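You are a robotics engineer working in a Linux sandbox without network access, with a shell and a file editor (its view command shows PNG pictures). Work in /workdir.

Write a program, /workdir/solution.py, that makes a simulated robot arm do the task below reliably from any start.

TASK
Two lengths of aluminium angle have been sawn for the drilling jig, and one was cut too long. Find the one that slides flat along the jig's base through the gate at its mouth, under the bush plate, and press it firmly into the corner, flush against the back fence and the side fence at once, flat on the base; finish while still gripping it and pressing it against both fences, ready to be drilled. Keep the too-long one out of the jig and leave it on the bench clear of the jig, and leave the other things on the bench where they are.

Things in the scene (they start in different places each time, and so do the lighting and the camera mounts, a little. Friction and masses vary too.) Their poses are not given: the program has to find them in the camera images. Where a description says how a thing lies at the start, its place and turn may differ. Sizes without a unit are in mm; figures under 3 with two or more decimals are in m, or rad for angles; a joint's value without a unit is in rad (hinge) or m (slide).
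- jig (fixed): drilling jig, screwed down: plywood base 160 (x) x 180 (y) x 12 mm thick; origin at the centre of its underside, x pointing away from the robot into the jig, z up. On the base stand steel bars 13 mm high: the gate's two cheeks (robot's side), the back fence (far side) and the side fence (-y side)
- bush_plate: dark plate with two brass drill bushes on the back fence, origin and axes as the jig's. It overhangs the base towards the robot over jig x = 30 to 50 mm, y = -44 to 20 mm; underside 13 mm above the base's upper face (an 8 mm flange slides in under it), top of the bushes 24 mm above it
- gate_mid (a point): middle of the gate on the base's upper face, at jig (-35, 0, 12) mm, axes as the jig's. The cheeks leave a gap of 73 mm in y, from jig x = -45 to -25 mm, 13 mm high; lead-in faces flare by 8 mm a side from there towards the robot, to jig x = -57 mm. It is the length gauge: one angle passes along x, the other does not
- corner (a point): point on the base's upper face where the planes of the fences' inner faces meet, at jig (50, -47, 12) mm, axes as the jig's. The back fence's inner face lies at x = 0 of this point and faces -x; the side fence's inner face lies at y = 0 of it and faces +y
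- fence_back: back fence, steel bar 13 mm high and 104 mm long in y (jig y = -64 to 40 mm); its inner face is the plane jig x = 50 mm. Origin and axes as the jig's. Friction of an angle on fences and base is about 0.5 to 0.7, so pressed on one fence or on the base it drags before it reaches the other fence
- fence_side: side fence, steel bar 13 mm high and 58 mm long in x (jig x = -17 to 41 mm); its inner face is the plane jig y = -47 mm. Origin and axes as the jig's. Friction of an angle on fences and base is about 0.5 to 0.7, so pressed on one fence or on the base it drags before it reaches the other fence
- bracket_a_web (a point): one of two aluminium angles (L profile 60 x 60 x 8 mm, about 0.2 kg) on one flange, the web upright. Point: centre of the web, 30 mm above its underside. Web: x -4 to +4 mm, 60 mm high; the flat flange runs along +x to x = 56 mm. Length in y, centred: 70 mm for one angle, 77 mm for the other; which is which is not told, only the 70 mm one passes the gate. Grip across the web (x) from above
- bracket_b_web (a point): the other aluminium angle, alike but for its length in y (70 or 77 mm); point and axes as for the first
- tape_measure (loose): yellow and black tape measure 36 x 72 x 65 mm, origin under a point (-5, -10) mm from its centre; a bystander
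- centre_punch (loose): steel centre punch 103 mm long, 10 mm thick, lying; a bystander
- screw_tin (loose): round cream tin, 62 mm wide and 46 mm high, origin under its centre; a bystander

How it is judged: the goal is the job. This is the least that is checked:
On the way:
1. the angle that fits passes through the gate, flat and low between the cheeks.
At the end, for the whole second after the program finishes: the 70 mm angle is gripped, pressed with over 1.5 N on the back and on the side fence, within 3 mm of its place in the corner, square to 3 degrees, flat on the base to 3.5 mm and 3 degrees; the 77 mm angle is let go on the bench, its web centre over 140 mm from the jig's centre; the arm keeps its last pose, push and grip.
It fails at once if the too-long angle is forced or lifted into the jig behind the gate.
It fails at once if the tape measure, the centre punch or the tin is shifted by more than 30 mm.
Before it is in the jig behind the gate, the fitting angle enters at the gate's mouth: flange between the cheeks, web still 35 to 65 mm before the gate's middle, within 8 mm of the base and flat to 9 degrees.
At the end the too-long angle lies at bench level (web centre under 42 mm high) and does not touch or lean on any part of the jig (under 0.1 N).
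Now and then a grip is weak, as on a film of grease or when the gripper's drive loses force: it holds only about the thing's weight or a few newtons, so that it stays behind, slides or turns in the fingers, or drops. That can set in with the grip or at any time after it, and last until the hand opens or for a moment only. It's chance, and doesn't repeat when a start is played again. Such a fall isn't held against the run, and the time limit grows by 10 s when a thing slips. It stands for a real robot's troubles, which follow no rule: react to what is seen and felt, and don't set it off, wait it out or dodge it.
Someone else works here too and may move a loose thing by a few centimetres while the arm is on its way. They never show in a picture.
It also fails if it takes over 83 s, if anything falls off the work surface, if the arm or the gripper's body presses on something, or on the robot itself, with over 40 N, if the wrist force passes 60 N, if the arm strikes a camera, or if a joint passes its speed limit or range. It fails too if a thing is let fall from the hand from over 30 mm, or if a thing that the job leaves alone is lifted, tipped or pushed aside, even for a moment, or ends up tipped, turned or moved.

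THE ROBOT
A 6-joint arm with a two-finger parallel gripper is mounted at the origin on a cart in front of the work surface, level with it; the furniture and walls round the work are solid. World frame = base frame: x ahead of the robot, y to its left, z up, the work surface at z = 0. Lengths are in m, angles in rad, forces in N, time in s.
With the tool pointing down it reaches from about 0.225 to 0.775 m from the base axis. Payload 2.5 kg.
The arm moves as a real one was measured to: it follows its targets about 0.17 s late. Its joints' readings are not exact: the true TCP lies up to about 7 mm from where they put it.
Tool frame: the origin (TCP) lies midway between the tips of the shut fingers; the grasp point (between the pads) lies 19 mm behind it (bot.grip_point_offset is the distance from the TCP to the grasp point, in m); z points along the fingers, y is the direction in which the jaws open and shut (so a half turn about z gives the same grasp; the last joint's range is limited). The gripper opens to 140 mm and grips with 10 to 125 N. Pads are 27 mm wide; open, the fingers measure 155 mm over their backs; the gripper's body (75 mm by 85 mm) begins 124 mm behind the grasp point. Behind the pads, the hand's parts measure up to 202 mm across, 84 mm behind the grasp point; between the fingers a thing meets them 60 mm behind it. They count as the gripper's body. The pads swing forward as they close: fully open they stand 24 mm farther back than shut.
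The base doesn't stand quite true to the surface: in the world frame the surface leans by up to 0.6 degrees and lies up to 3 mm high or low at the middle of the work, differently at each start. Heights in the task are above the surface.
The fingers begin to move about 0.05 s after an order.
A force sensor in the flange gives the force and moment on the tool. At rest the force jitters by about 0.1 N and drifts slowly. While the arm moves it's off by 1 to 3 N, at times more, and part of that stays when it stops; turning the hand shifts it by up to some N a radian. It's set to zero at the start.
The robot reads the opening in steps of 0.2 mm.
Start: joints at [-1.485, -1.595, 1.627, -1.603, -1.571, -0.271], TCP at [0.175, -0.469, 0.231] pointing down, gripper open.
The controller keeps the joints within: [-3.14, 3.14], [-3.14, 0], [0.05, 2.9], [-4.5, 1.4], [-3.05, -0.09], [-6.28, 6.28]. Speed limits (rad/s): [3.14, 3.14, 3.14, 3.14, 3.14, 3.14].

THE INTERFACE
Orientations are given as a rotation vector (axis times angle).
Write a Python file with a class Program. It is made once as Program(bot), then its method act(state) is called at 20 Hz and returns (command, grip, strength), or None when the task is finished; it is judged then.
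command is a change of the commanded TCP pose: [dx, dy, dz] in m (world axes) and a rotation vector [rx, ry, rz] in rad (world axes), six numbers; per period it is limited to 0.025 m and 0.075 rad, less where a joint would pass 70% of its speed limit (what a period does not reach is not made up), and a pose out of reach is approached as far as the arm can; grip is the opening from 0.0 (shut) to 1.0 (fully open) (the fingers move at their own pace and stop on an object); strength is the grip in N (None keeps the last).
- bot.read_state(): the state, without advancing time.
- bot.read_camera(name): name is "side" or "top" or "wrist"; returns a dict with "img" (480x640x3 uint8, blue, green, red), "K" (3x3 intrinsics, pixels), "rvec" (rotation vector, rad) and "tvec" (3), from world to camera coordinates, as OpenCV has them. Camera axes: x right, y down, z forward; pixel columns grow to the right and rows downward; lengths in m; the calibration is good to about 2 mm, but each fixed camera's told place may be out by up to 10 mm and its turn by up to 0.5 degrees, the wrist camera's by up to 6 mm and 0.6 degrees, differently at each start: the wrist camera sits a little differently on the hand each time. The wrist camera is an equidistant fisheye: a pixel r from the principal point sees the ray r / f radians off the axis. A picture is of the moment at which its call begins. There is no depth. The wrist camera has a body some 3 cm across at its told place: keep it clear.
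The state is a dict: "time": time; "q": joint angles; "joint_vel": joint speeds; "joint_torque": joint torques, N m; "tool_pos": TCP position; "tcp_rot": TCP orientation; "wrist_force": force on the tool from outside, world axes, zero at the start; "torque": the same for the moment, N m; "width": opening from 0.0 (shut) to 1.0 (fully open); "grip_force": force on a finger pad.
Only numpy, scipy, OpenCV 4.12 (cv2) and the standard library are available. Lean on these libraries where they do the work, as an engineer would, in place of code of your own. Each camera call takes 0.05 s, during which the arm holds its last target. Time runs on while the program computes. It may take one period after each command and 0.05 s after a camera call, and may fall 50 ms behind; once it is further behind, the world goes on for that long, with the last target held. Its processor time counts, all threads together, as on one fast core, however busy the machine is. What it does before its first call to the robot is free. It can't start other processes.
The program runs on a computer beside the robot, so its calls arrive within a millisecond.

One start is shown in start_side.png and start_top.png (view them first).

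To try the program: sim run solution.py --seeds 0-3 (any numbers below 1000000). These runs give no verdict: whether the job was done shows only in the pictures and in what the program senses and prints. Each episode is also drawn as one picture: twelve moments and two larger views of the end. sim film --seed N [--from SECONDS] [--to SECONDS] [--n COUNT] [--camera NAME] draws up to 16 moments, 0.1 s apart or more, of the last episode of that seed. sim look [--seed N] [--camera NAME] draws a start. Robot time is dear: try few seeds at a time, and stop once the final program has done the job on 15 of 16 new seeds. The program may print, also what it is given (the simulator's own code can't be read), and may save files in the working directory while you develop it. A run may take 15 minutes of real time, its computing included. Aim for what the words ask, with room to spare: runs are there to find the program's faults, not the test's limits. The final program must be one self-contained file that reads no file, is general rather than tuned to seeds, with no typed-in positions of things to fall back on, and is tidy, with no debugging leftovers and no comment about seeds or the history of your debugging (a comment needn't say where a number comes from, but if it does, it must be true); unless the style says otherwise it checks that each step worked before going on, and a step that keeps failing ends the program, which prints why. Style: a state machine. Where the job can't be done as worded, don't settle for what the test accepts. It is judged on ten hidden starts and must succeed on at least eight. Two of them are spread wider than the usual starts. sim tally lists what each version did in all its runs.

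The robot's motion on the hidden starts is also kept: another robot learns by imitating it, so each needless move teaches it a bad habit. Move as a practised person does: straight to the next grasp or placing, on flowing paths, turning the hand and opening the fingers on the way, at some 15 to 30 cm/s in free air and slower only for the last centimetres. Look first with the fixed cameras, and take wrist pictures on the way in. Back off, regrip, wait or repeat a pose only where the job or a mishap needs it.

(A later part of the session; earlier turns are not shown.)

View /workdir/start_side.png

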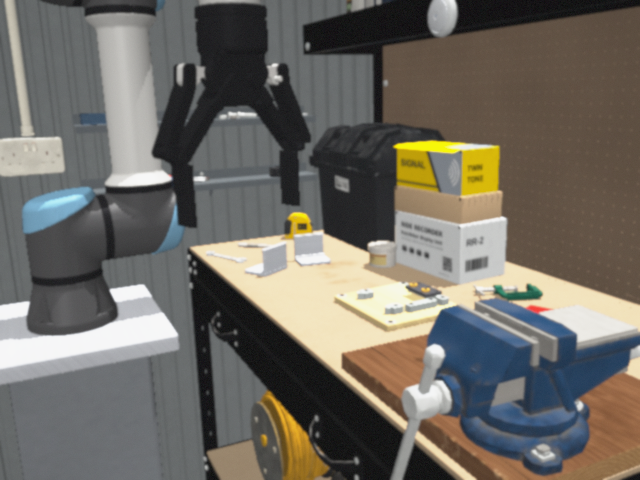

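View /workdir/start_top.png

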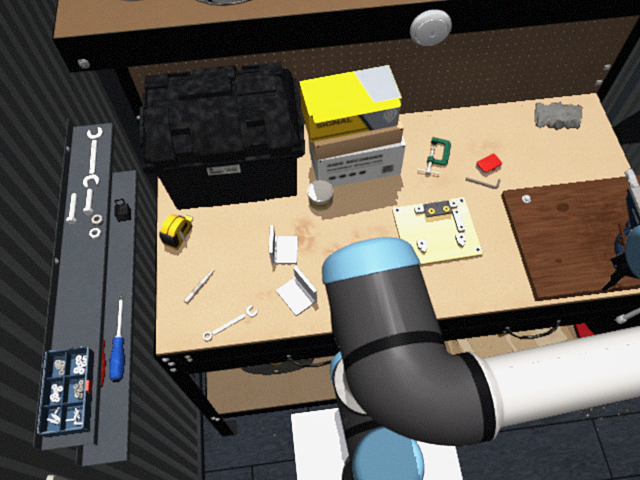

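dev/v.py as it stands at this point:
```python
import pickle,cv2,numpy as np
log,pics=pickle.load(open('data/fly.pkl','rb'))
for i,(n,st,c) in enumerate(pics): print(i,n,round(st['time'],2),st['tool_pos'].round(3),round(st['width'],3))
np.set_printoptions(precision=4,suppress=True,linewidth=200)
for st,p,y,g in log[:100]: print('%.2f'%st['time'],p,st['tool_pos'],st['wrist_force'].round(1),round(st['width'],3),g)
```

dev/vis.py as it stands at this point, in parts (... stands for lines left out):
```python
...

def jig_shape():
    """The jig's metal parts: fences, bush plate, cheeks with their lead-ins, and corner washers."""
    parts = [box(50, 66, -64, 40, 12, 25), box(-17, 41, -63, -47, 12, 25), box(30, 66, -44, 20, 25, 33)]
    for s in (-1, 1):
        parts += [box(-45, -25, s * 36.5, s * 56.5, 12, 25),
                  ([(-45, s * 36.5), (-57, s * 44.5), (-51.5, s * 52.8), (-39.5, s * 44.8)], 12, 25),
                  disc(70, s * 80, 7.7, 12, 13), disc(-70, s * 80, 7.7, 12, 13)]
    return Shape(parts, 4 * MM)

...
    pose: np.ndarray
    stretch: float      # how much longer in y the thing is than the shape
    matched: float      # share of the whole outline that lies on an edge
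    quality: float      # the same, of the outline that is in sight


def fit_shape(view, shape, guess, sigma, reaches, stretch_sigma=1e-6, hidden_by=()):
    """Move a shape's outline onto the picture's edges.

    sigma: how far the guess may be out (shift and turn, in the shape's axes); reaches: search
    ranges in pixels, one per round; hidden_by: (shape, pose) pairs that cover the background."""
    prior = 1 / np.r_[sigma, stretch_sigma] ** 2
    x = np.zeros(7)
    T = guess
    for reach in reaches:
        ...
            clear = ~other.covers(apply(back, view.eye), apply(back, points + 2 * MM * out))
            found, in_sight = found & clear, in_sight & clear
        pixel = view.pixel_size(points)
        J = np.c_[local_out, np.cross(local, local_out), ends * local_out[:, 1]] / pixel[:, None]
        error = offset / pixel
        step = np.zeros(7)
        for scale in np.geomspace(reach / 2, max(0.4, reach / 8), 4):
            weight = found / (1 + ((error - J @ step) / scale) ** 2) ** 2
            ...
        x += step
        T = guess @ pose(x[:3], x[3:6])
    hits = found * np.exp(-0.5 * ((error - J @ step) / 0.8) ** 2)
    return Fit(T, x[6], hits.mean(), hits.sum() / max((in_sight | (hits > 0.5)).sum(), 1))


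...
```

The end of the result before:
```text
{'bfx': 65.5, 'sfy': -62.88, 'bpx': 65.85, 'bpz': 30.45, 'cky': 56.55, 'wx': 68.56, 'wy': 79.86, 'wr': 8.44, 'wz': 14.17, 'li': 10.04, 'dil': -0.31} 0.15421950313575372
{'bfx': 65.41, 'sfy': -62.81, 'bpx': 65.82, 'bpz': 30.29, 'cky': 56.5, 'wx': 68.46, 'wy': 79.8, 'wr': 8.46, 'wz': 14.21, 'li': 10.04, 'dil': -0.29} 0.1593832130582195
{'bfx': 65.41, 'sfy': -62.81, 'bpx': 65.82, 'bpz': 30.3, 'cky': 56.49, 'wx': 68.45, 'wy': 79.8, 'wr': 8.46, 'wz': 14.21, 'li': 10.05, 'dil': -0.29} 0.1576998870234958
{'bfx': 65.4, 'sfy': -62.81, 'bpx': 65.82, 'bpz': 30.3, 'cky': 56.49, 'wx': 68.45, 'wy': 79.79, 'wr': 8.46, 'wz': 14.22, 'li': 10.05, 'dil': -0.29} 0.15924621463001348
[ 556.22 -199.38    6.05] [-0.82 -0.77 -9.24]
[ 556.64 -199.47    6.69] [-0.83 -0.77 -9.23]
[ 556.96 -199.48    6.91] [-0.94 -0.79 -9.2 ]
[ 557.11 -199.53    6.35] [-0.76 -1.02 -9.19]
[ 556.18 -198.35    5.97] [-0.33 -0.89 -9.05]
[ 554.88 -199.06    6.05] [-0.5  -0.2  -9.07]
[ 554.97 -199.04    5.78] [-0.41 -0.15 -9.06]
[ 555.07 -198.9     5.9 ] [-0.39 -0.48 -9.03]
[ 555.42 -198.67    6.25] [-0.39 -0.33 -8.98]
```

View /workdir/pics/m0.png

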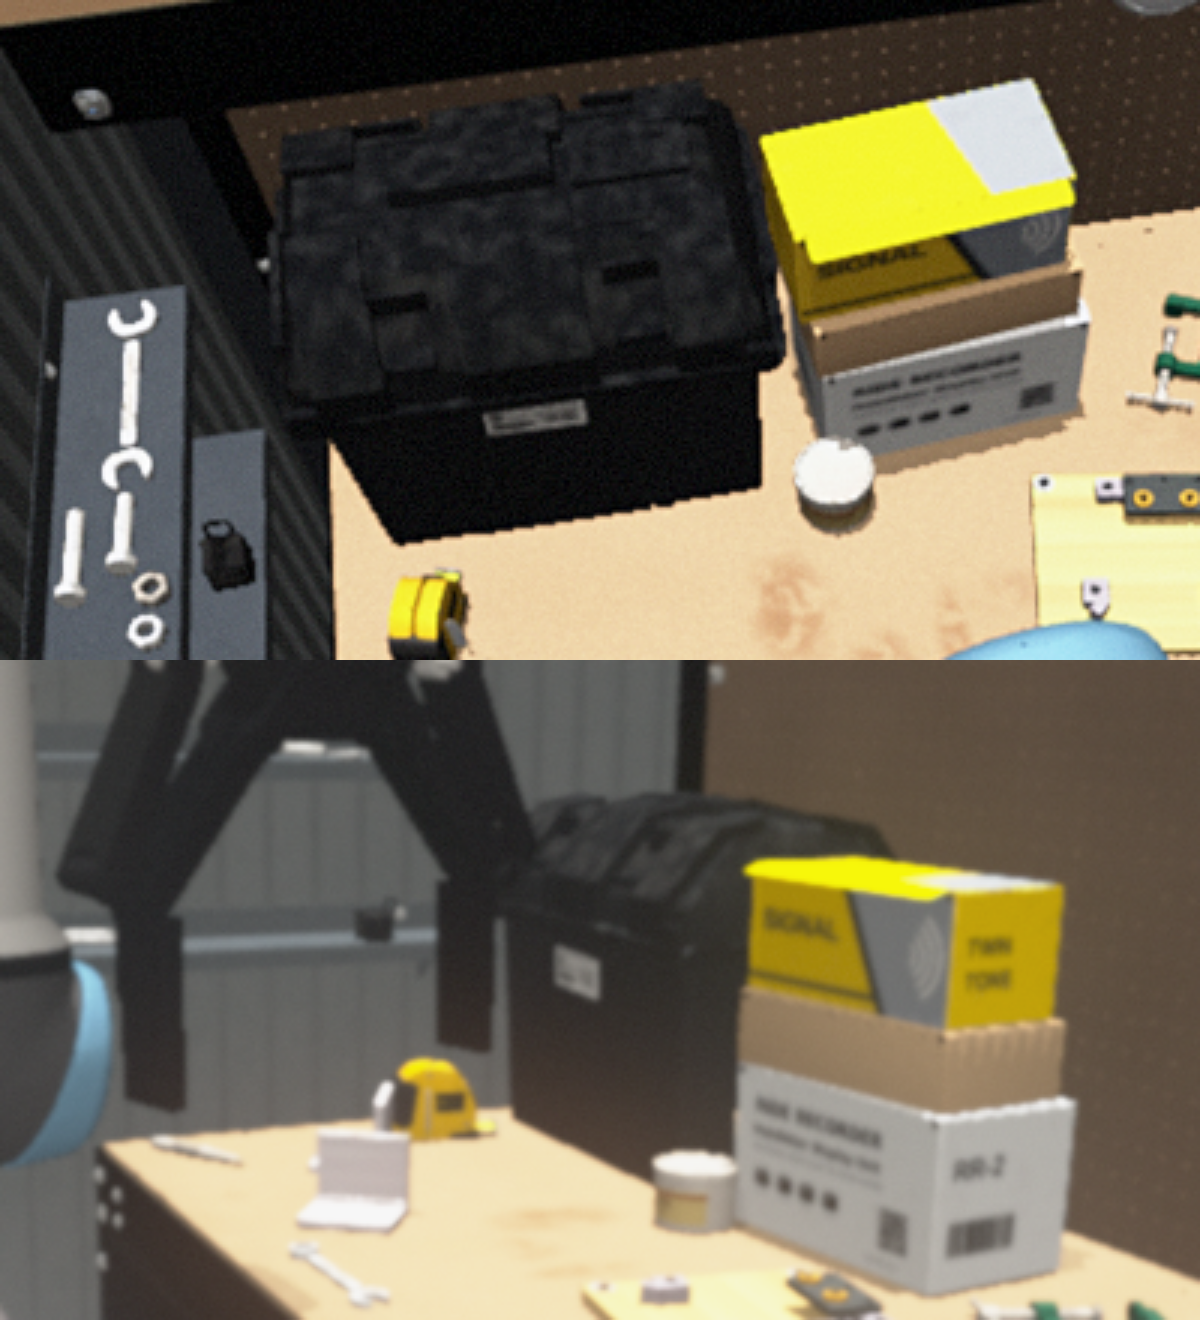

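```bash
cd /workdir; python3 - <<'E'
s=open('dev/vis.py').read()
s=s.replace("box(50, 66, -64, 40, 12, 25), box(-17, 41, -63, -47, 12, 25), box(30, 66, -44, 20, 25, 33)","box(50, 65.6, -64, 40, 12, 25), box(-17, 41, -63, -47, 12, 25), box(30, 65.8, -44, 20, 25, 30.5)")
s=s.replace("disc(70, s * 80, 7.7, 12, 13), disc(-70, s * 80, 7.7, 12, 13)","disc(68.5, s * 79.8, 8.5, 12, 14.2), disc(-68.5, s * 79.8, 8.5, 12, 14.2)")
s=s.replace("prior = 1 / np.r_[sigma, stretch_sigma] ** 2\n    x = np.zeros(7)","prior = 1 / np.r_[sigma, stretch_sigma, 0.25] ** 2\n    x = np.zeros(8)   # shift, turn, stretch, and how many pixels the outline looks swollen")
s=s.replace("""        J = np.c_[local_out, np.cross(local, local_out), ends * local_out[:, 1]] / pixel[:, None]
        error = offset / pixel
        step = np.zeros(7)""","""        J = np.c_[local_out, np.cross(local, local_out), ends * local_out[:, 1], pixel] / pixel[:, None]
        error = offset / pixel - x[7]
        step = np.zeros(8)""")
s=s.replace("""    return Fit(T, x[6], hits.mean(), hits.sum() / max((in_sight | (hits > 0.5)).sum(), 1))""","""    both_ends = min(hits[J[:, 6] * pixel * np.sign(ends) * local_out[:, 1] * 0 + side * ends * local_out[:, 1] * np.sign(ends) > 0.2].sum() for side in (-1, 1))
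    return Fit(T, x[6], hits.mean(), hits.sum() / max((in_sight | (hits > 0.5)).sum(), 1), both_ends)""")
s=s.replace("J[:, 6] * pixel * np.sign(ends) * local_out[:, 1] * 0 + side * ends * local_out[:, 1] * np.sign(ends) > 0.2","side * np.abs(ends) * local_out[:, 1] > 0.2")
s=s.replace("of the outline that is in sight\n","of the outline that is in sight\n    ends: float\n")
open('dev/vis.py','w').write(s)
E
cat > dev/exp1.py <<'E'
import sys,pickle;sys.path.insert(0,'/workdir/dev')
from vis import *
def hand(x): return pose(x[:3],(x[3],x[4],0))@pose(rotvec=(0,0,x[5]))@pose(rotvec=(np.pi,0,0))
class Program:
    def __init__(s, bot):
        s.bot=bot; s.log=[]; s.pics=[]; s.g=s.run(); s.grip=1.0; s.tag=''
    def snap(s,n='wrist'):
        st=s.bot.read_state(); c=s.bot.read_camera(n); s.pics.append((n,st,c)); s.H=pose(st['tool_pos'],st['tcp_rot']); return View(c,n=='wrist')
    def move(s,p,yaw,T,every=0,grip=None):
        p0,y0,t0=s.p.copy(),s.yaw,s.st['time']; k=0
        if grip is not None: s.grip=grip
        while True:
            k+=1
            if every and k%every==0: s.snap()
            u=min(1,(s.bot.read_state()['time']+.05-t0)/T); w=u*u*(3-2*u)
            q=p0+(np.array(p)-p0)*w; y=y0+(yaw-y0)*w
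            d=q-s.p; d*=min(1,.0245/(np.linalg.norm(d)+1e-9)); dy=np.clip(y-s.yaw,-.06,.06)
            s.p=s.p+d; s.yaw+=dy
            yield [*d,0,0,dy]
            if u>=1 and np.allclose(s.p,p) and abs(s.yaw-yaw)<1e-6: break
    def wait(s,n):
        for i in range(n): yield [0]*6
    def creep(s,d,v,F,maxd):
        f0=s.st['wrist_force'].copy();n=0
        while -(s.st['wrist_force']-f0)@d<F and n*v*.05<maxd:
            n+=1;s.p=s.p+d*v*.05; yield [*(d*v*.05),0,0,0]
    def run(s):
        s.p=s.st['tool_pos'].copy(); s.yaw=yaw_of(pose(rotvec=s.st['tcp_rot']))
        A=pose((.441,.156,0),(0,0,-126.5*DEG)); J=pose((.557,-.199,.004),(0,0,-9.1*DEG))
        y=yaw_of(A)+np.pi/2
        yield from s.move([*A[:2,3],.11],y,3,4,0.32)
        yield from s.move([*A[:2,3],.02],y,.8,3)
        yield from s.wait(5); A=fit_shape(s.snap(),ANGLES[SHORT],A,RESTING,(6,4,2,2)).pose; s.tag='close'; s.grip=0
        yield from s.wait(12); f=fit_shape(s.snap(),ANGLES[SHORT],A,RESTING,(6,4,2,2)); held=inv(s.H)@f.pose; print(f,held)
        s.tag='carry'
        yield from s.move([*A[:2,3],.1],y,.7,3)
        G=J@pose((-.12,0,.05))@inv(held); y=s.yaw+wrap(yaw_of(G)-s.yaw)
        yield from s.move(G[:3,3],y,2.8,3)
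        yield from s.wait(6); v=s.snap(); f=fit_shape(v,JIG,J,RESTING,(8,4,2,2)); J=f.pose; print(f)
        G=J@pose((-.12,0,.015))@inv(held)
        yield from s.move(G[:3,3],y,.6,3); yield from s.wait(6); s.snap()
        s.tag='down'; yield from s.creep(np.array([0,0,-1.]),.003,8,.008); yield from s.wait(10); s.snap()
        s.tag='up'; yield from s.move(s.p+[0,0,.002],y,.6); 
        s.tag='slide'; X,Y=J[:3,0],J[:3,1]
        yield from s.move(s.p+X*.11,y,2,3); yield from s.wait(5); s.snap()
        yield from s.move(s.p-Y*.009,y,.6); yield from s.wait(5)
        s.tag='side'; yield from s.creep(-Y,.003,10,.01); yield from s.wait(15); s.snap()
        s.tag='off'; yield from s.move(s.p+Y*.003,y,.6); yield from s.wait(5)
        s.tag='back'; yield from s.creep(X,.003,10,.012); yield from s.wait(15); s.snap()
        s.tag='side2'; yield from s.creep(-Y,.003,14,.006); yield from s.wait(25); s.snap()
        s.J=J
    def act(s, st):
        s.st=st
        c=next(s.g,None)
        s.log.append((st,s.p.copy(),s.yaw,s.tag))
        if c is None:
            pickle.dump((s.log,s.pics,s.J),open('/workdir/data/exp1.pkl','wb')); return None
        return c,s.grip,80
E
sim run dev/exp1.py --seeds 4; cat > dev/v.py <<'E'
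import pickle,cv2,numpy as np
log,pics,J=pickle.load(open('data/exp1.pkl','rb'))
np.set_printoptions(precision=2,suppress=True,linewidth=200,floatmode='fixed')
L=lambda p:(p-J[:3,3])@J[:3,:3]*1e3
for st,p,y,g in log:
  if g: print('%.2f'%st['time'],g,L(p),L(st['tool_pos']),st['wrist_force']@J[:3,:3],st['torque']@J[:3,:3],round(st['width']*140,1),round(st['grip_force']))
print([(i,round(p[1]['time'],2)) for i,p in enumerate(pics)])
E
python3 dev/v.py > /tmp/o; grep -v carry /tmp/o | cut -c1-130| head -230
```

```text
seed 4: ran (26.3 s)
  peaks (forces smoothed over 0.04 s; joint_speed as a share of its limit): {'wrist_N': 29.64, 'joint_speed': 0.46}
  printed:
    Fit(pose=array([[-5.88634034e-01,  8.08399631e-01,  9.90797118e-05,
             4.41917546e-01],
           [-8.08398898e-01, -5.88633326e-01, -1.42450397e-03,
             1.56109017e-01],
           [-1.09324686e-03, -9.18607449e-04,  9.99998980e-01,
             2.60821720e-03],
           [ 0.00000000e+00,  0.00000000e+00,  0.00000000e+00,
             1.00000000e+00]]), stretch=np.float64(-3.9386683553639827e-10), matched=np.float64(0.5141519952172693), quality=np.float64(0.9619617975032779), ends=np.float64(2.9730065662798615)) [[ 7.66286332e-03  9.99969398e-01  1.57591353e-03  4.38857401e-04]
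     [ 9.99970494e-01 -7.66370398e-03  5.28101019e-04 -4.38020419e-04]
     [ 5.40162193e-04  1.57182027e-03 -9.99998619e-01  1.76857744e-02]
     [ 0.00000000e+00  0.00000000e+00  0.00000000e+00  1.00000000e+00]]
    Fit(pose=array([[ 0.98795255,  0.15469677, -0.00432012,  0.55493465],
           [-0.15466816,  0.98794628,  0.00631796, -0.19861424],
           [ 0.00524542, -0.00557366,  0.99997071,  0.00589524],
           [ 0.        ,  0.        ,  0.        ,  1.        ]]), stretch=np.float64(6.76821326786505e-12), matched=np.float64(0.822207046120049), quality=np.float64(0.9288717439950824), ends=np.float64(0.8847391966540081))
seed 4 drawn, picture: /workdir/pics/film_30_4.png
1 run
4.10 close [-167.34  332.64   16.84] [-167.38  332.61   17.27] [ 1.47 -0.65 -0.03] [-0.00 -0.07  0.01] 44.8 0
4.20 close [-167.34  332.64   16.84] [-167.36  332.62   16.97] [ 1.58 -0.56  0.37] [-0.00 -0.07  0.01] 44.8 0
4.25 close [-167.34  332.64   16.84] [-167.36  332.63   16.91] [ 1.78 -0.67  0.49] [-0.00 -0.07  0.01] 34.9 0
4.30 close [-167.34  332.64   16.84] [-167.36  332.63   16.88] [ 1.47 -0.73  0.20] [ 0.00 -0.07  0.02] 22.4 0
4.35 close [-167.34  332.64   16.84] [-167.33  332.69   16.87] [3.16 9.03 2.01] [ 1.67 -0.33 -0.02] 9.9 0
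4.40 close [-167.34  332.64   16.84] [-167.04  332.70   17.15] [ 1.41 -0.92  3.36] [0.00 0.05 0.01] 6.3 79
4.45 close [-167.34  332.64   16.84] [-167.04  332.69   17.13] [ 1.36 -0.73  4.62] [0.02 0.04 0.02] 6.3 80
4.50 close [-167.34  332.64   16.84] [-167.05  332.70   17.14] [ 1.47 -0.68  4.31] [0.03 0.04 0.03] 6.3 80
4.55 close [-167.34  332.64   16.84] [-167.05  332.69   17.13] [ 1.53 -0.72  4.71] [0.02 0.05 0.03] 6.3 80
4.60 close [-167.34  332.64   16.84] [-167.05  332.69   17.14] [ 1.30 -0.79  4.38] [0.02 0.04 0.02] 6.3 80
4.65 close [-167.34  332.64   16.84] [-167.05  332.70   17.13] [ 1.28 -0.57  4.61] [0.02 0.04 0.01] 6.3 80
4.70 close [-167.34  332.64   16.84] [-167.05  332.70   17.14] [ 1.76 -1.02  4.71] [0.03 0.04 0.03] 6.3 80
9.50 down [-119.58   -0.47   32.54] [-119.73   -0.39   32.68] [ 5.16  2.56 -1.72] [ 0.08 -0.15  0.07] 6.3 79
9.60 down [-119.58   -0.47   32.39] [-119.73   -0.38   32.58] [ 5.05  2.72 -1.84] [ 0.07 -0.15  0.06] 6.3 79
9.65 down [-119.58   -0.47   32.24] [-119.73   -0.40   32.54] [ 5.09  2.63 -1.53] [ 0.08 -0.15  0.06] 6.3 79
9.70 down [-119.58   -0.47   32.09] [-119.72   -0.40   32.47] [ 5.06  2.76 -1.50] [ 0.08 -0.16  0.06] 6.3 79
9.75 down [-119.58   -0.47   31.94] [-119.72   -0.40   32.36] [ 5.15  2.86 -1.54] [ 0.08 -0.15  0.06] 6.3 79
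9.80 down [-119.58   -0.46   31.79] [-119.72   -0.40   32.23] [ 5.14  2.63 -1.68] [ 0.07 -0.15  0.07] 6.3 79
9.85 down [-119.58   -0.46   31.64] [-119.72   -0.39   32.10] [ 5.20  2.36 -1.90] [ 0.08 -0.16  0.07] 6.3 79
9.90 down [-119.58   -0.46   31.49] [-119.73   -0.39   31.95] [ 4.87  2.35 -1.94] [ 0.07 -0.15  0.07] 6.3 79
9.95 down [-119.58   -0.46   31.34] [-119.73   -0.40   31.80] [ 5.29  2.30 -2.03] [ 0.07 -0.15  0.06] 6.3 79
10.00 down [-119.58   -0.46   31.19] [-119.73   -0.40   31.66] [ 4.94  2.43 -1.71] [ 0.09 -0.15  0.06] 6.3 79
10.05 down [-119.58   -0.46   31.04] [-119.72   -0.39   31.51] [ 4.67  2.69 -1.64] [ 0.09 -0.16  0.06] 6.3 79
10.10 down [-119.58   -0.46   30.89] [-119.74   -0.40   31.36] [ 5.29  2.97 -1.81] [ 0.09 -0.15  0.06] 6.3 79
10.15 down [-119.59   -0.46   30.74] [-119.73   -0.39   31.21] [ 4.87  2.70 -1.84] [ 0.08 -0.15  0.06] 6.3 79
10.20 down [-119.59   -0.46   30.59] [-119.73   -0.40   31.08] [ 5.02  3.10 -1.77] [ 0.09 -0.15  0.07] 6.3 79
10.25 down [-119.59   -0.46   30.44] [-119.73   -0.40   30.91] [ 5.09  2.85 -1.72] [ 0.08 -0.16  0.07] 6.3 79
10.30 down [-119.59   -0.46   30.29] [-119.74   -0.38   30.76] [ 4.95  2.84 -1.82] [ 0.09 -0.14  0.06] 6.3 79
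10.35 down [-119.59   -0.46   30.14] [-119.73   -0.39   30.62] [ 5.29  2.89 -2.01] [ 0.07 -0.15  0.06] 6.3 79
10.40 down [-119.59   -0.45   29.99] [-119.75   -0.38   30.45] [ 4.99  3.21 -1.57] [ 0.07 -0.15  0.07] 6.3 79
10.45 down [-119.59   -0.45   29.84] [-119.74   -0.38   30.31] [ 4.78  2.58 -1.85] [ 0.08 -0.15  0.07] 6.3 79
10.50 down [-119.59   -0.45   29.69] [-119.75   -0.37   30.15] [ 4.80  2.43 -1.84] [ 0.08 -0.15  0.07] 6.3 79
10.55 down [-119.59   -0.45   29.54] [-119.75   -0.39   30.01] [ 5.08  2.74 -1.47] [ 0.08 -0.14  0.07] 6.3 79
10.60 down [-119.59   -0.45   29.39] [-119.75   -0.38   29.85] [ 5.24  2.70 -1.77] [ 0.09 -0.15  0.06] 6.3 79
10.65 down [-119.59   -0.45   29.24] [-119.74   -0.38   29.71] [ 4.83  2.65 -1.85] [ 0.08 -0.16  0.06] 6.3 79
10.70 down [-119.59   -0.45   29.09] [-119.75   -0.37   29.55] [ 5.07  2.93 -1.62] [ 0.08 -0.14  0.06] 6.3 79
10.75 down [-119.59   -0.45   28.94] [-119.73   -0.39   29.42] [ 4.91  3.00 -1.99] [ 0.08 -0.14  0.06] 6.3 79
10.80 down [-119.60   -0.45   28.79] [-119.74   -0.38   29.27] [ 5.12  2.53 -1.69] [ 0.08 -0.14  0.05] 6.3 79
10.85 down [-119.60   -0.45   28.64] [-119.75   -0.36   29.11] [ 4.78  3.17 -1.90] [ 0.08 -0.14  0.07] 6.3 79
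10.90 down [-119.60   -0.45   28.49] [-119.75   -0.37   28.96] [ 4.62  2.93 -1.70] [ 0.08 -0.15  0.07] 6.3 79
10.95 down [-119.60   -0.45   28.34] [-119.76   -0.38   28.80] [ 4.96  2.96 -1.54] [ 0.09 -0.14  0.05] 6.3 79
11.00 down [-119.60   -0.44   28.19] [-119.74   -0.38   28.66] [ 5.31  2.85 -1.98] [ 0.08 -0.14  0.07] 6.3 79
11.05 down [-119.60   -0.44   28.04] [-119.75   -0.36   28.52] [ 4.71  3.24 -0.60] [ 0.15 -0.13  0.07] 6.3 79
11.10 down [-119.60   -0.44   27.89] [-119.71   -0.39   28.41] [4.36 3.31 0.30] [ 0.15 -0.06  0.06] 6.3 79
11.15 down [-119.60   -0.44   27.74] [-119.64   -0.43   28.34] [4.11 3.32 1.38] [0.16 0.00 0.07] 6.3 79
11.20 down [-119.60   -0.44   27.59] [-119.60   -0.45   28.25] [3.98 3.57 2.21] [0.19 0.05 0.07] 6.3 79
11.25 down [-119.60   -0.44   27.44] [-119.55   -0.48   28.17] [3.77 3.86 3.57] [0.23 0.12 0.05] 6.3 79
11.30 down [-119.60   -0.44   27.29] [-119.49   -0.50   28.09] [3.02 3.84 4.90] [0.25 0.16 0.06] 6.3 80
11.35 down [-119.60   -0.44   27.14] [-119.44   -0.54   28.00] [2.97 3.88 5.78] [0.27 0.23 0.05] 6.3 80
11.40 down [-119.60   -0.44   27.14] [-119.39   -0.56   27.92] [2.72 4.40 7.23] [0.32 0.27 0.06] 6.3 80
11.45 down [-119.60   -0.44   27.14] [-119.32   -0.59   27.86] [2.47 4.75 8.62] [0.35 0.33 0.05] 6.3 80
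11.50 down [-119.60   -0.44   27.14] [-119.28   -0.61   27.80] [2.47 4.60 9.57] [0.38 0.36 0.06] 6.3 80
11.55 down [-119.60   -0.44   27.14] [-119.24   -0.63   27.77] [ 2.36  4.62 10.09] [0.39 0.39 0.06] 6.3 80
11.60 down [-119.60   -0.44   27.14] [-119.22   -0.64   27.75] [ 2.07  4.64 10.33] [0.38 0.40 0.06] 6.3 80
11.65 down [-119.60   -0.44   27.14] [-119.20   -0.66   27.76] [ 2.13  4.38 10.26] [0.39 0.40 0.06] 6.3 80
11.70 down [-119.60   -0.44   27.14] [-119.19   -0.65   27.75] [ 1.80  5.04 10.13] [0.40 0.40 0.07] 6.3 80
11.75 down [-119.60   -0.44   27.14] [-119.20   -0.65   27.73] [ 1.76  4.64 10.64] [0.39 0.42 0.06] 6.3 80
11.80 down [-119.60   -0.44   27.14] [-119.19   -0.66   27.75] [ 1.76  4.83 10.82] [0.39 0.44 0.06] 6.3 80
11.85 down [-119.60   -0.44   27.14] [-119.19   -0.66   27.75] [ 1.82  4.86 10.97] [0.41 0.44 0.06] 6.3 80
11.90 up [-119.60   -0.44   27.28] [-119.19   -0.66   27.75] [ 1.94  4.78 10.41] [0.41 0.45 0.05] 6.3 80
12.00 up [-119.60   -0.44   27.45] [-119.18   -0.66   27.75] [ 2.04  4.87 10.62] [0.41 0.43 0.06] 6.3 80
12.05 up [-119.60   -0.44   27.65] [-119.20   -0.65   27.75] [2.42 4.42 9.85] [0.32 0.31 0.06] 6.3 80
12.10 up [-119.60   -0.44   27.89] [-119.20   -0.67   27.80] [3.28 3.93 7.69] [0.16 0.05 0.06] 6.3 80
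12.15 up [-119.60   -0.44   28.14] [-119.19   -0.68   27.86] [4.63 3.05 5.33] [-0.01 -0.31  0.06] 6.3 80
12.20 up [-119.60   -0.45   28.38] [-119.20   -0.69   27.95] [6.20 2.60 2.74] [-0.22 -0.73  0.07] 6.3 79
12.25 up [-119.60   -0.45   28.62] [-119.25   -0.65   28.02] [6.24 3.01 1.18] [-0.17 -0.62  0.07] 6.3 79
12.30 up [-119.60   -0.45   28.82] [-119.35   -0.60   28.13] [5.75 2.44 0.62] [-0.11 -0.50  0.08] 6.3 79
12.35 up [-119.59   -0.45   28.99] [-119.46   -0.55   28.26] [ 5.65  2.95 -0.13] [-0.05 -0.37  0.07] 6.3 79
12.40 up [-119.59   -0.45   29.10] [-119.57   -0.48   28.39] [ 5.49  2.73 -0.93] [ 0.03 -0.25  0.07] 6.3 79
12.45 up [-119.59   -0.45   29.14] [-119.67   -0.41   28.51] [ 5.03  2.92 -1.90] [ 0.09 -0.16  0.07] 6.3 79
12.50 up [-119.59   -0.45   29.14] [-119.73   -0.40   28.64] [ 5.05  3.06 -1.73] [ 0.09 -0.15  0.06] 6.3 79
12.55 slide [-119.39   -0.45   29.14] [-119.74   -0.38   28.76] [ 5.35  3.06 -2.08] [ 0.09 -0.15  0.06] 6.3 79
12.60 slide [-118.80   -0.45   29.14] [-119.72   -0.39   28.87] [ 5.23  3.02 -2.01] [ 0.09 -0.15  0.06] 6.3 79
12.65 slide [-116.51   -0.45   29.14] [-119.69   -0.36   28.93] [ 5.27  3.28 -1.79] [ 0.09 -0.13  0.07] 6.3 79
12.75 slide [-114.87   -0.45   29.14] [-119.32   -0.37   28.98] [ 4.65  2.89 -1.63] [ 0.08 -0.11  0.06] 6.3 79
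12.80 slide [-112.91   -0.45   29.14] [-118.80   -0.36   28.98] [ 4.82  2.64 -2.07] [ 0.08 -0.11  0.05] 6.3 79
12.85 slide [-108.15   -0.45   29.14] [-117.77   -0.38   29.01] [ 4.63  2.76 -1.83] [ 0.09 -0.10  0.06] 6.3 79
12.95 slide [-105.39   -0.45   29.14] [-115.10   -0.40   29.02] [ 4.46  2.57 -1.97] [ 0.07 -0.09  0.06] 6.3 79
13.00 slide [-102.41   -0.45   29.14] [-113.50   -0.36   28.94] [ 4.50  3.00 -1.78] [ 0.09 -0.04  0.06] 6.3 79
13.05 slide [-95.83  -0.45  29.14] [-111.16   -0.37   28.99] [ 4.29  2.96 -1.50] [ 0.09 -0.11  0.05] 6.3 79
13.15 slide [-92.29  -0.45  29.14] [-106.14   -0.41   29.03] [ 4.67  2.70 -2.13] [ 0.07 -0.11  0.07] 6.3 79
13.20 slide [-88.60  -0.45  29.14] [-103.57   -0.39   29.01] [ 4.61  3.28 -2.01] [ 0.09 -0.05  0.07] 6.3 79
13.25 slide [-80.87  -0.45  29.14] [-100.18   -0.40   29.03] [ 4.81  3.13 -1.96] [ 0.08 -0.14  0.06] 6.3 79
13.35 slide [-76.88  -0.45  29.14] [-93.46  -0.44  29.05] [ 4.06  2.83 -1.66] [ 0.08 -0.11  0.06] 6.3 79
13.40 slide [-72.82  -0.45  29.14] [-90.23  -0.41  29.00] [ 3.87  2.88 -2.14] [ 0.09 -0.04  0.06] 6.3 79
13.45 slide [-64.59  -0.45  29.14] [-86.15  -0.43  29.03] [ 5.18  2.83 -1.70] [ 0.08 -0.13  0.07] 6.3 79
13.55 slide [-60.47  -0.45  29.14] [-78.34  -0.47  29.06] [ 4.95  2.61 -2.10] [ 0.07 -0.14  0.06] 6.3 79
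13.60 slide [-56.37  -0.45  29.14] [-74.76  -0.42  29.00] [ 4.03  2.98 -2.05] [ 0.11 -0.05  0.06] 6.3 79
13.65 slide [-48.31  -0.45  29.14] [-70.34  -0.43  29.04] [ 4.67  2.92 -2.26] [ 0.09 -0.14  0.06] 6.3 79
13.75 slide [-44.40  -0.45  29.14] [-62.13  -0.48  29.04] [ 4.91  2.10 -2.22] [ 0.07 -0.15  0.06] 6.3 79
13.80 slide [-40.59  -0.45  29.14] [-58.46  -0.42  29.01] [ 4.54  2.73 -2.16] [ 0.10 -0.06  0.07] 6.3 79
13.85 slide [-33.35  -0.45  29.14] [-54.07  -0.44  29.04] [ 4.98  2.69 -2.11] [ 0.09 -0.15  0.06] 6.3 79
13.95 slide [-29.97  -0.45  29.14] [-46.09  -0.46  29.04] [ 4.73  2.80 -2.02] [ 0.07 -0.15  0.06] 6.3 79
14.00 slide [-26.78  -0.45  29.14] [-42.67  -0.43  28.99] [ 4.44  3.28 -1.65] [ 0.09 -0.07  0.06] 6.3 79
14.05 slide [-21.03  -0.45  29.14] [-38.67  -0.43  29.01] [ 4.90  3.00 -2.03] [ 0.07 -0.14  0.07] 6.3 79
14.15 slide [-18.52  -0.45  29.14] [-31.62  -0.44  29.01] [ 5.15  3.01 -1.90] [ 0.07 -0.17  0.06] 6.3 79
14.20 slide [-16.28  -0.45  29.14] [-28.71  -0.41  28.97] [ 4.50  2.27 -1.87] [ 0.10 -0.10  0.06] 6.3 79
14.25 slide [-12.67  -0.45  29.14] [-25.47  -0.41  28.97] [ 5.32  2.70 -2.37] [ 0.09 -0.16  0.05] 6.3 79
14.35 slide [-11.36  -0.45  29.14] [-19.97  -0.44  29.04] [ 4.94  2.81 -1.92] [ 0.08 -0.18  0.07] 6.3 79
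14.40 slide [-10.39  -0.45  29.14] [-17.90  -0.40  28.98] [ 5.24  2.60 -2.34] [ 0.10 -0.13  0.06] 6.3 79
14.45 slide [-9.59 -0.45 29.14] [-15.74  -0.41  28.98] [ 5.23  2.30 -1.83] [ 0.09 -0.19  0.06] 6.3 79
14.55 slide [-9.59 -0.45 29.14] [-12.53  -0.40  28.95] [ 5.13  2.96 -1.87] [ 0.08 -0.19  0.07] 6.3 79
14.60 slide [-9.59 -0.45 29.14] [-11.56  -0.41  28.93] [ 4.98  2.51 -1.97] [ 0.08 -0.18  0.06] 6.3 79
14.65 slide [-9.59 -0.45 29.14] [-10.82  -0.39  28.94] [ 4.89  2.88 -1.80] [ 0.09 -0.18  0.06] 6.3 79
14.70 slide [-9.59 -0.45 29.14] [-10.36  -0.40  28.95] [ 4.86  2.76 -2.12] [ 0.08 -0.16  0.06] 6.3 79
14.75 slide [-9.59 -0.45 29.14] [-10.09  -0.39  28.94] [ 5.06  2.72 -1.96] [ 0.09 -0.15  0.06] 6.3 79
14.80 slide [-9.59 -1.12 29.14] [-9.95 -0.38 28.93] [ 5.24  2.65 -1.96] [ 0.09 -0.15  0.05] 6.3 79
14.90 slide [-9.59 -1.86 29.14] [-9.82 -0.39 28.94] [ 4.93  2.78 -1.97] [ 0.09 -0.15  0.06] 6.3 79
14.95 slide [-9.59 -2.78 29.14] [-9.81 -0.56 28.95] [ 4.85  2.77 -1.94] [ 0.10 -0.14  0.06] 6.3 79
15.00 slide [-9.59 -3.84 29.14] [-9.78 -0.84 28.95] [ 4.92  2.73 -2.13] [ 0.10 -0.15  0.06] 6.3 79
15.05 slide [-9.59 -4.95 29.14] [-9.76 -1.31 28.96] [ 5.21  2.41 -2.30] [ 0.10 -0.15  0.07] 6.3 79
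15.10 slide [-9.59 -6.06 29.14] [-9.76 -2.00 28.96] [ 5.03  2.78 -2.07] [ 0.09 -0.16  0.06] 6.3 79
15.15 slide [-9.59 -7.12 29.14] [-9.77 -2.87 28.94] [ 4.96  2.78 -2.25] [ 0.10 -0.15  0.07] 6.3 79
15.20 slide [-9.59 -8.04 29.14] [-9.74 -3.83 28.97] [ 5.26  2.64 -1.95] [ 0.10 -0.15  0.06] 6.3 79
15.25 slide [-9.59 -8.78 29.14] [-9.76 -4.84 28.94] [ 5.21  3.00 -2.26] [ 0.09 -0.16  0.06] 6.3 79
15.30 slide [-9.59 -9.27 29.14] [-9.74 -5.86 28.96] [ 5.29  3.46 -2.53] [ 0.09 -0.15  0.06] 6.3 79
15.35 slide [-9.59 -9.45 29.14] [-9.75 -6.83 28.96] [ 5.33  2.35 -2.04] [ 0.08 -0.15  0.06] 6.3 79
15.40 slide [-9.59 -9.45 29.14] [-9.75 -7.68 28.96] [ 5.10  2.53 -1.96] [ 0.07 -0.14  0.06] 6.3 79
15.45 slide [-9.59 -9.45 29.14] [-9.75 -8.32 28.95] [ 4.99  3.09 -1.43] [ 0.07 -0.15  0.07] 6.3 79
15.50 slide [-9.59 -9.45 29.14] [-9.75 -8.78 28.94] [ 4.96  3.06 -2.01] [ 0.06 -0.15  0.07] 6.3 79
15.55 slide [-9.59 -9.45 29.14] [-9.77 -9.06 28.94] [ 5.03  2.84 -1.95] [ 0.08 -0.15  0.06] 6.3 79
15.60 slide [-9.59 -9.45 29.14] [-9.76 -9.21 28.95] [ 4.97  2.96 -1.73] [ 0.09 -0.14  0.06] 6.3 79
15.65 slide [-9.59 -9.45 29.14] [-9.76 -9.28 28.94] [ 5.20  3.07 -1.98] [ 0.09 -0.16  0.07] 6.3 79
15.70 side [-9.59 -9.60 29.14] [-9.76 -9.34 28.95] [ 4.99  3.14 -2.08] [ 0.08 -0.16  0.06] 6.3 79
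15.75 side [-9.59 -9.75 29.14] [-9.76 -9.36 28.94] [ 4.88  3.42 -1.57] [ 0.09 -0.15  0.05] 6.3 79
15.80 side [-9.59 -9.90 29.14] [-9.75 -9.39 28.95] [ 5.11  3.19 -1.96] [ 0.10 -0.14  0.05] 6.3 79
15.85 side [ -9.59 -10.05  29.14] [-9.75 -9.47 28.94] [ 5.18  3.03 -1.69] [ 0.09 -0.15  0.07] 6.3 79
15.90 side [ -9.59 -10.20  29.14] [-9.76 -9.57 28.95] [ 5.21  2.88 -1.84] [ 0.09 -0.16  0.06] 6.3 79
15.95 side [ -9.59 -10.35  29.14] [-9.75 -9.71 28.95] [ 5.12  2.74 -2.15] [ 0.08 -0.15  0.07] 6.3 79
16.00 side [ -9.59 -10.50  29.14] [-9.76 -9.82 28.94] [ 4.98  2.83 -2.07] [ 0.09 -0.15  0.07] 6.3 79
16.05 side [ -9.59 -10.65  29.14] [-9.74 -9.98 28.97] [ 4.88  2.93 -2.10] [ 0.09 -0.15  0.06] 6.3 79
16.10 side [ -9.59 -10.80  29.14] [ -9.77 -10.12  28.94] [ 4.72  2.70 -1.90] [ 0.09 -0.15  0.06] 6.3 79
16.15 side [ -9.59 -10.95  29.14] [ -9.75 -10.25  28.94] [ 4.79  2.83 -1.58] [ 0.08 -0.14  0.06] 6.3 79
16.20 side [ -9.59 -11.10  29.14] [ -9.75 -10.40  28.95] [ 4.62  2.88 -2.17] [ 0.10 -0.15  0.06] 6.3 79
16.25 side [ -9.59 -11.25  29.14] [ -9.75 -10.57  28.96] [ 4.58  2.81 -2.13] [ 0.09 -0.14  0.07] 6.3 79
16.30 side [ -9.59 -11.40  29.14] [ -9.76 -10.73  28.96] [ 4.92  2.74 -2.09] [ 0.08 -0.14  0.06] 6.3 79
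16.35 side [ -9.59 -11.55  29.14] [ -9.75 -10.88  28.96] [ 4.79  2.56 -2.23] [ 0.09 -0.14  0.07] 6.3 79
16.40 side [ -9.59 -11.70  29.14] [ -9.77 -11.01  28.94] [ 5.00  2.91 -1.63] [ 0.09 -0.14  0.06] 6.3 79
16.45 side [ -9.59 -11.85  29.14] [ -9.76 -11.16  28.94] [ 4.86  2.93 -1.98] [ 0.08 -0.15  0.06] 6.3 79
16.50 side [ -9.59 -12.00  29.14] [ -9.76 -11.31  28.94] [ 5.09  3.34 -1.84] [ 0.08 -0.14  0.07] 6.3 79
16.55 side [ -9.59 -12.15  29.14] [ -9.74 -11.48  28.96] [ 4.88  2.76 -1.99] [ 0.10 -0.15  0.06] 6.3 79
16.60 side [ -9.59 -12.30  29.14] [ -9.76 -11.62  28.94] [ 5.12  3.00 -1.98] [ 0.10 -0.15  0.06] 6.3 79
16.65 side [ -9.59 -12.45  29.14] [ -9.75 -11.78  28.96] [ 5.21  3.15 -2.18] [ 0.09 -0.15  0.06] 6.3 79
16.70 side [ -9.59 -12.60  29.14] [ -9.75 -11.93  28.97] [ 5.18  2.98 -1.88] [ 0.09 -0.14  0.07] 6.3 79
16.75 side [ -9.59 -12.75  29.14] [ -9.75 -12.07  28.96] [ 4.95  2.80 -1.80] [ 0.09 -0.13  0.06] 6.3 79
16.80 side [ -9.59 -12.90  29.14] [ -9.76 -12.22  28.94] [ 5.07  2.89 -2.02] [ 0.10 -0.15  0.07] 6.3 79
16.85 side [ -9.59 -13.05  29.14] [ -9.77 -12.38  28.94] [ 5.15  2.75 -1.99] [ 0.09 -0.15  0.07] 6.3 79
16.90 side [ -9.59 -13.20  29.14] [ -9.76 -12.50  28.95] [ 4.99  2.64 -2.05] [ 0.10 -0.15  0.07] 6.3 79
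16.95 side [ -9.59 -13.35  29.14] [ -9.75 -12.66  28.96] [ 4.93  3.06 -1.86] [ 0.08 -0.14  0.06] 6.3 79
17.00 side [ -9.59 -13.50  29.14] [ -9.76 -12.81  28.94] [ 4.75  3.13 -1.98] [ 0.10 -0.14  0.06] 6.3 79
17.05 side [ -9.59 -13.65  29.14] [ -9.76 -12.98  28.95] [ 5.30  3.02 -1.72] [ 0.10 -0.14  0.06] 6.3 79
17.10 side [ -9.59 -13.80  29.14] [ -9.76 -13.11  28.95] [ 4.83  2.90 -2.26] [ 0.10 -0.14  0.06] 6.3 79
17.15 side [ -9.59 -13.95  29.14] [ -9.76 -13.25  28.95] [ 5.00  3.35 -1.96] [ 0.25 -0.14  0.08] 6.3 79
17.20 side [ -9.59 -14.10  29.14] [ -9.76 -13.33  28.94] [ 4.62  4.12 -1.85] [ 0.46 -0.13  0.10] 6.3 79
17.25 side [ -9.59 -14.25  29.14] [ -9.74 -13.38  28.93] [ 5.11  4.60 -1.53] [ 0.68 -0.12  0.11] 6.3 79
17.30 side [ -9.59 -14.40  29.14] [ -9.75 -13.43  28.92] [ 4.93  5.53 -1.53] [ 0.92 -0.11  0.11] 6.3 79
17.35 side [ -9.59 -14.55  29.14] [ -9.75 -13.47  28.91] [ 4.72  6.20 -1.10] [ 1.15 -0.12  0.10] 6.3 79
17.40 side [ -9.59 -14.70  29.14] [ -9.75 -13.53  28.90] [ 4.91  6.85 -0.86] [ 1.38 -0.12  0.10] 6.3 79
17.45 side [ -9.59 -14.85  29.14] [ -9.74 -13.56  28.89] [ 4.89  7.62 -1.12] [ 1.60 -0.10  0.11] 6.3 79
17.50 side [ -9.59 -15.00  29.14] [ -9.75 -13.60  28.86] [ 5.03  8.14 -1.02] [ 1.83 -0.11  0.11] 6.3 79
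17.55 side [ -9.59 -15.15  29.14] [ -9.75 -13.66  28.87] [ 5.15  8.88 -1.16] [ 2.07 -0.10  0.11] 6.3 79
17.60 side [ -9.59 -15.30  29.14] [ -9.75 -13.70  28.84] [ 5.14  9.14 -0.73] [ 2.30 -0.10  0.10] 6.3 79
17.65 side [ -9.59 -15.45  29.14] [ -9.73 -13.75  28.85] [ 4.80 10.29 -0.74] [ 2.52 -0.10  0.10] 6.3 79
17.70 side [ -9.59 -15.60  29.14] [ -9.74 -13.79  28.83] [ 4.85 11.05 -0.61] [ 2.75 -0.10  0.10] 6.3 79
17.75 side [ -9.59 -15.75  29.14] [ -9.75 -13.83  28.80] [ 4.84 11.25 -0.28] [ 2.98 -0.10  0.10] 6.3 79
17.80 side [ -9.59 -15.90  29.14] [ -9.74 -13.88  28.80] [ 4.81 12.21 -0.33] [ 3.20 -0.09  0.10] 6.3 79
17.85 side [ -9.59 -16.05  29.14] [ -9.75 -13.92  28.76] [ 4.74 13.13 -0.04] [ 3.43 -0.09  0.09] 6.3 79
17.90 side [ -9.59 -16.05  29.14] [ -9.73 -13.97  28.78] [ 4.84 13.73 -0.39] [ 3.67 -0.09  0.07] 6.3 79
17.95 side [ -9.59 -16.05  29.14] [ -9.73 -14.02  28.76] [ 4.86 14.13  0.16] [ 3.90 -0.09  0.07] 6.3 79
18.00 side [ -9.59 -16.05  29.14] [ -9.75 -14.06  28.72] [ 4.72 14.77  0.11] [ 4.07 -0.09  0.06] 6.3 79
18.05 side [ -9.59 -16.05  29.14] [ -9.74 -14.06  28.72] [ 4.85 15.04  0.39] [ 4.15 -0.09  0.07] 6.3 79
18.10 side [ -9.59 -16.05  29.14] [ -9.74 -14.07  28.72] [ 4.65 15.01  0.27] [ 4.21 -0.07  0.07] 6.3 79
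18.15 side [ -9.59 -16.05  29.14] [ -9.74 -14.08  28.73] [ 4.85 15.36  0.59] [ 4.23 -0.04  0.06] 6.3 79
18.20 side [ -9.59 -16.05  29.14] [ -9.75 -14.07  28.72] [ 5.01 15.27  0.16] [ 4.24 -0.06  0.05] 6.3 79
18.25 side [ -9.59 -16.05  29.14] [ -9.74 -14.08  28.72] [ 4.66 15.20  0.32] [ 4.25 -0.06  0.07] 6.3 79
18.30 side [ -9.59 -16.05  29.14] [ -9.74 -14.08  28.72] [ 4.59 14.95  0.14] [ 4.26 -0.06  0.05] 6.3 79
18.35 side [ -9.59 -16.05  29.14] [ -9.75 -14.07  28.71] [ 4.90 15.25  0.23] [ 4.27 -0.05  0.06] 6.3 79
18.40 side [ -9.59 -16.05  29.14] [ -9.75 -14.08  28.71] [ 4.75 15.25  0.41] [ 4.27 -0.05  0.07] 6.3 79
18.45 side [ -9.59 -16.05  29.14] [ -9.75 -14.08  28.71] [ 4.31 15.36  0.34] [ 4.27 -0.05  0.06] 6.3 79
18.50 side [ -9.59 -16.05  29.14] [ -9.74 -14.09  28.72] [ 4.59 15.14  0.38] [ 4.26 -0.05  0.06] 6.3 79
18.55 side [ -9.59 -16.05  29.14] [ -9.74 -14.09  28.72] [ 4.99 15.23  0.31] [ 4.27 -0.06  0.06] 6.3 79
18.60 side [ -9.59 -16.05  29.14] [ -9.74 -14.09  28.73] [ 4.78 15.35  0.18] [ 4.26 -0.06  0.06] 6.3 79
18.65 off [ -9.59 -15.83  29.14] [ -9.74 -14.09  28.72] [ 4.85 14.94  0.59] [ 4.27 -0.04  0.06] 6.3 79
18.75 off [ -9.59 -15.58  29.14] [ -9.75 -14.08  28.72] [ 4.70 14.96  0.45] [ 4.26 -0.06  0.07] 6.3 79
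18.80 off [ -9.59 -15.27  29.14] [ -9.72 -14.03  28.72] [ 5.10 14.92  0.05] [ 4.17 -0.10  0.06] 6.3 79
18.85 off [ -9.59 -14.92  29.14] [ -9.73 -13.95  28.72] [ 5.14 14.32 -0.36] [ 4.00 -0.17  0.06] 6.3 79
18.90 off [ -9.59 -14.55  29.14] [ -9.72 -13.91  28.72] [ 5.21 12.95 -1.32] [ 3.62 -0.30  0.07] 6.3 79
18.95 off [ -9.59 -14.18  29.14] [ -9.74 -13.84  28.69] [ 6.12 11.66 -2.29] [ 3.16 -0.44  0.08] 6.3 79
19.00 off [ -9.59 -13.83  29.14] [ -9.74 -13.75  28.68] [ 6.11 10.38 -2.80] [ 2.67 -0.50  0.09] 6.3 79
19.05 off [ -9.59 -13.52  29.14] [ -9.76 -13.65  28.68] [ 6.12  8.65 -2.85] [ 2.17 -0.38  0.09] 6.3 79
19.10 off [ -9.59 -13.27  29.14] [ -9.79 -13.54  28.71] [ 5.81  7.27 -2.40] [ 1.68 -0.28  0.08] 6.3 79
19.15 off [ -9.59 -13.11  29.14] [ -9.81 -13.43  28.75] [ 5.31  6.12 -2.44] [ 1.20 -0.21  0.09] 6.3 79
19.20 off [ -9.59 -13.05  29.14] [ -9.81 -13.33  28.80] [ 5.33  4.67 -2.29] [ 0.79 -0.17  0.08] 6.3 79
19.25 off [ -9.59 -13.05  29.14] [ -9.80 -13.25  28.84] [ 5.13  4.03 -2.13] [ 0.42 -0.15  0.07] 6.3 79
19.30 off [ -9.59 -13.05  29.14] [ -9.78 -13.18  28.90] [ 5.29  3.13 -2.30] [ 0.20 -0.15  0.07] 6.3 79
19.35 off [ -9.59 -13.05  29.14] [ -9.76 -13.14  28.94] [ 5.20  3.08 -2.02] [ 0.09 -0.14  0.06] 6.3 79
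19.40 off [ -9.59 -13.05  29.14] [ -9.76 -13.08  28.94] [ 5.08  2.92 -1.90] [ 0.08 -0.15  0.07] 6.3 79
19.45 off [ -9.59 -13.05  29.14] [ -9.76 -13.05  28.95] [ 4.80  2.87 -2.16] [ 0.09 -0.15  0.06] 6.3 79
19.50 back [ -9.44 -13.05  29.14] [ -9.76 -13.02  28.95] [ 5.19  2.98 -1.95] [ 0.09 -0.15  0.07] 6.3 79
19.55 back [ -9.29 -13.05  29.14] [ -9.76 -13.00  28.95] [ 5.04  3.08 -2.20] [ 0.09 -0.16  0.07] 6.3 79
19.60 back [ -9.14 -13.05  29.14] [ -9.73 -13.01  28.95] [ 4.96  2.87 -1.98] [ 0.10 -0.15  0.06] 6.3 79
19.65 back [ -8.99 -13.05  29.14] [ -9.66 -12.98  28.96] [ 5.12  3.14 -2.02] [ 0.09 -0.15  0.06] 6.3 79
19.70 back [ -8.84 -13.05  29.14] [ -9.57 -13.00  28.95] [ 5.05  2.38 -2.32] [ 0.09 -0.15  0.06] 6.3 79
19.75 back [ -8.69 -13.05  29.14] [ -9.45 -12.99  28.96] [ 5.10  3.19 -1.91] [ 0.08 -0.15  0.06] 6.3 79
19.80 back [ -8.54 -13.05  29.14] [ -9.31 -12.99  28.94] [ 4.91  3.13 -1.97] [ 0.09 -0.15  0.07] 6.3 79
19.85 back [ -8.39 -13.05  29.14] [ -9.16 -12.98  28.96] [ 5.07  2.74 -2.19] [ 0.10 -0.14  0.06] 6.3 79
19.90 back [ -8.24 -13.05  29.14] [ -9.02 -12.99  28.96] [ 4.82  3.19 -1.93] [ 0.10 -0.14  0.06] 6.3 79
19.95 back [ -8.09 -13.05  29.14] [ -8.87 -13.00  28.95] [ 4.82  3.22 -2.13] [ 0.08 -0.14  0.06] 6.3 79
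20.00 back [ -7.94 -13.05  29.14] [ -8.72 -12.99  28.95] [ 4.82  3.16 -2.00] [ 0.09 -0.14  0.07] 6.3 79
20.05 back [ -7.79 -13.05  29.14] [ -8.58 -12.99  28.95] [ 5.10  3.05 -2.35] [ 0.09 -0.15  0.06] 6.3 79
20.10 back [ -7.64 -13.05  29.14] [ -8.43 -12.99  28.95] [ 4.93  3.25 -2.40] [ 0.07 -0.16  0.06] 6.3 79
20.15 back [ -7.49 -13.05  29.14] [ -8.28 -12.99  28.94] [ 4.83  2.88 -2.03] [ 0.11 -0.14  0.06] 6.3 79
20.20 back [ -7.34 -13.05  29.14] [ -8.12 -12.99  28.95] [ 5.06  2.98 -1.80] [ 0.10 -0.15  0.07] 6.3 79
20.25 back [ -7.19 -13.05  29.14] [ -7.98 -12.99  28.94] [ 4.74  2.92 -1.83] [ 0.10 -0.14  0.05] 6.3 79
20.30 back [ -7.04 -13.05  29.14] [ -7.81 -13.00  28.96] [ 4.92  2.83 -2.03] [ 0.09 -0.14  0.07] 6.3 79
20.35 back [ -6.89 -13.05  29.14] [ -7.68 -12.99  28.95] [ 4.78  2.84 -1.99] [ 0.09 -0.15  0.07] 6.3 79
20.40 back [ -6.74 -13.05  29.14] [ -7.52 -12.99  28.96] [ 5.06  3.03 -2.00] [ 0.10 -0.15  0.06] 6.3 79
20.45 back [ -6.59 -13.05  29.14] [ -7.37 -12.99  28.96] [ 5.08  3.18 -1.83] [ 0.11 -0.14  0.07] 6.3 79
20.50 back [ -6.44 -13.05  29.14] [ -7.23 -13.00  28.95] [ 5.11  2.72 -1.67] [ 0.10 -0.15  0.07] 6.3 79
20.55 back [ -6.29 -13.05  29.14] [ -7.07 -12.98  28.95] [ 4.98  2.50 -1.79] [ 0.09 -0.15  0.07] 6.3 79
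20.60 back [ -6.14 -13.05  29.14] [ -6.92 -12.98  28.96] [ 4.96  3.00 -2.02] [ 0.09 -0.15  0.07] 6.3 79
20.65 back [ -5.99 -13.05  29.14] [ -6.78 -12.99  28.94] [ 4.97  2.96 -1.95] [ 0.09 -0.14  0.07] 6.3 79
20.70 back [ -5.84 -13.05  29.14] [ -6.63 -12.98  28.95] [ 4.99  3.14 -2.22] [ 0.09 -0.15  0.06] 6.3 79
20.75 back [ -5.69 -13.05  29.14] [ -6.48 -12.98  28.94] [ 4.91  2.98 -2.07] [ 0.08 -0.15  0.06] 6.3 79
20.80 back [ -5.54 -13.05  29.14] [ -6.31 -12.99  28.96] [ 4.99  2.60 -1.81] [ 0.09 -0.14  0.07] 6.3 79
20.85 back [ -5.39 -13.05  29.14] [ -6.18 -13.00  28.94] [ 4.84  2.73 -1.88] [ 0.09 -0.15  0.07] 6.3 79
20.90 back [ -5.24 -13.05  29.14] [ -6.03 -12.99  28.95] [ 4.89  2.66 -1.72] [ 0.09 -0.15  0.06] 6.3 79
20.95 back [ -5.09 -13.05  29.14] [ -5.87 -12.98  28.96] [ 4.43  3.14 -1.89] [ 0.08 -0.14  0.06] 6.3 79
21.00 back [ -4.94 -13.05  29.14] [ -5.73 -12.99  28.95] [ 4.77  2.82 -1.99] [ 0.09 -0.14  0.06] 6.3 79
21.05 back [ -4.79 -13.05  29.14] [ -5.57 -12.97  28.95] [ 4.91  2.78 -1.84] [ 0.09 -0.14  0.06] 6.3 79
```

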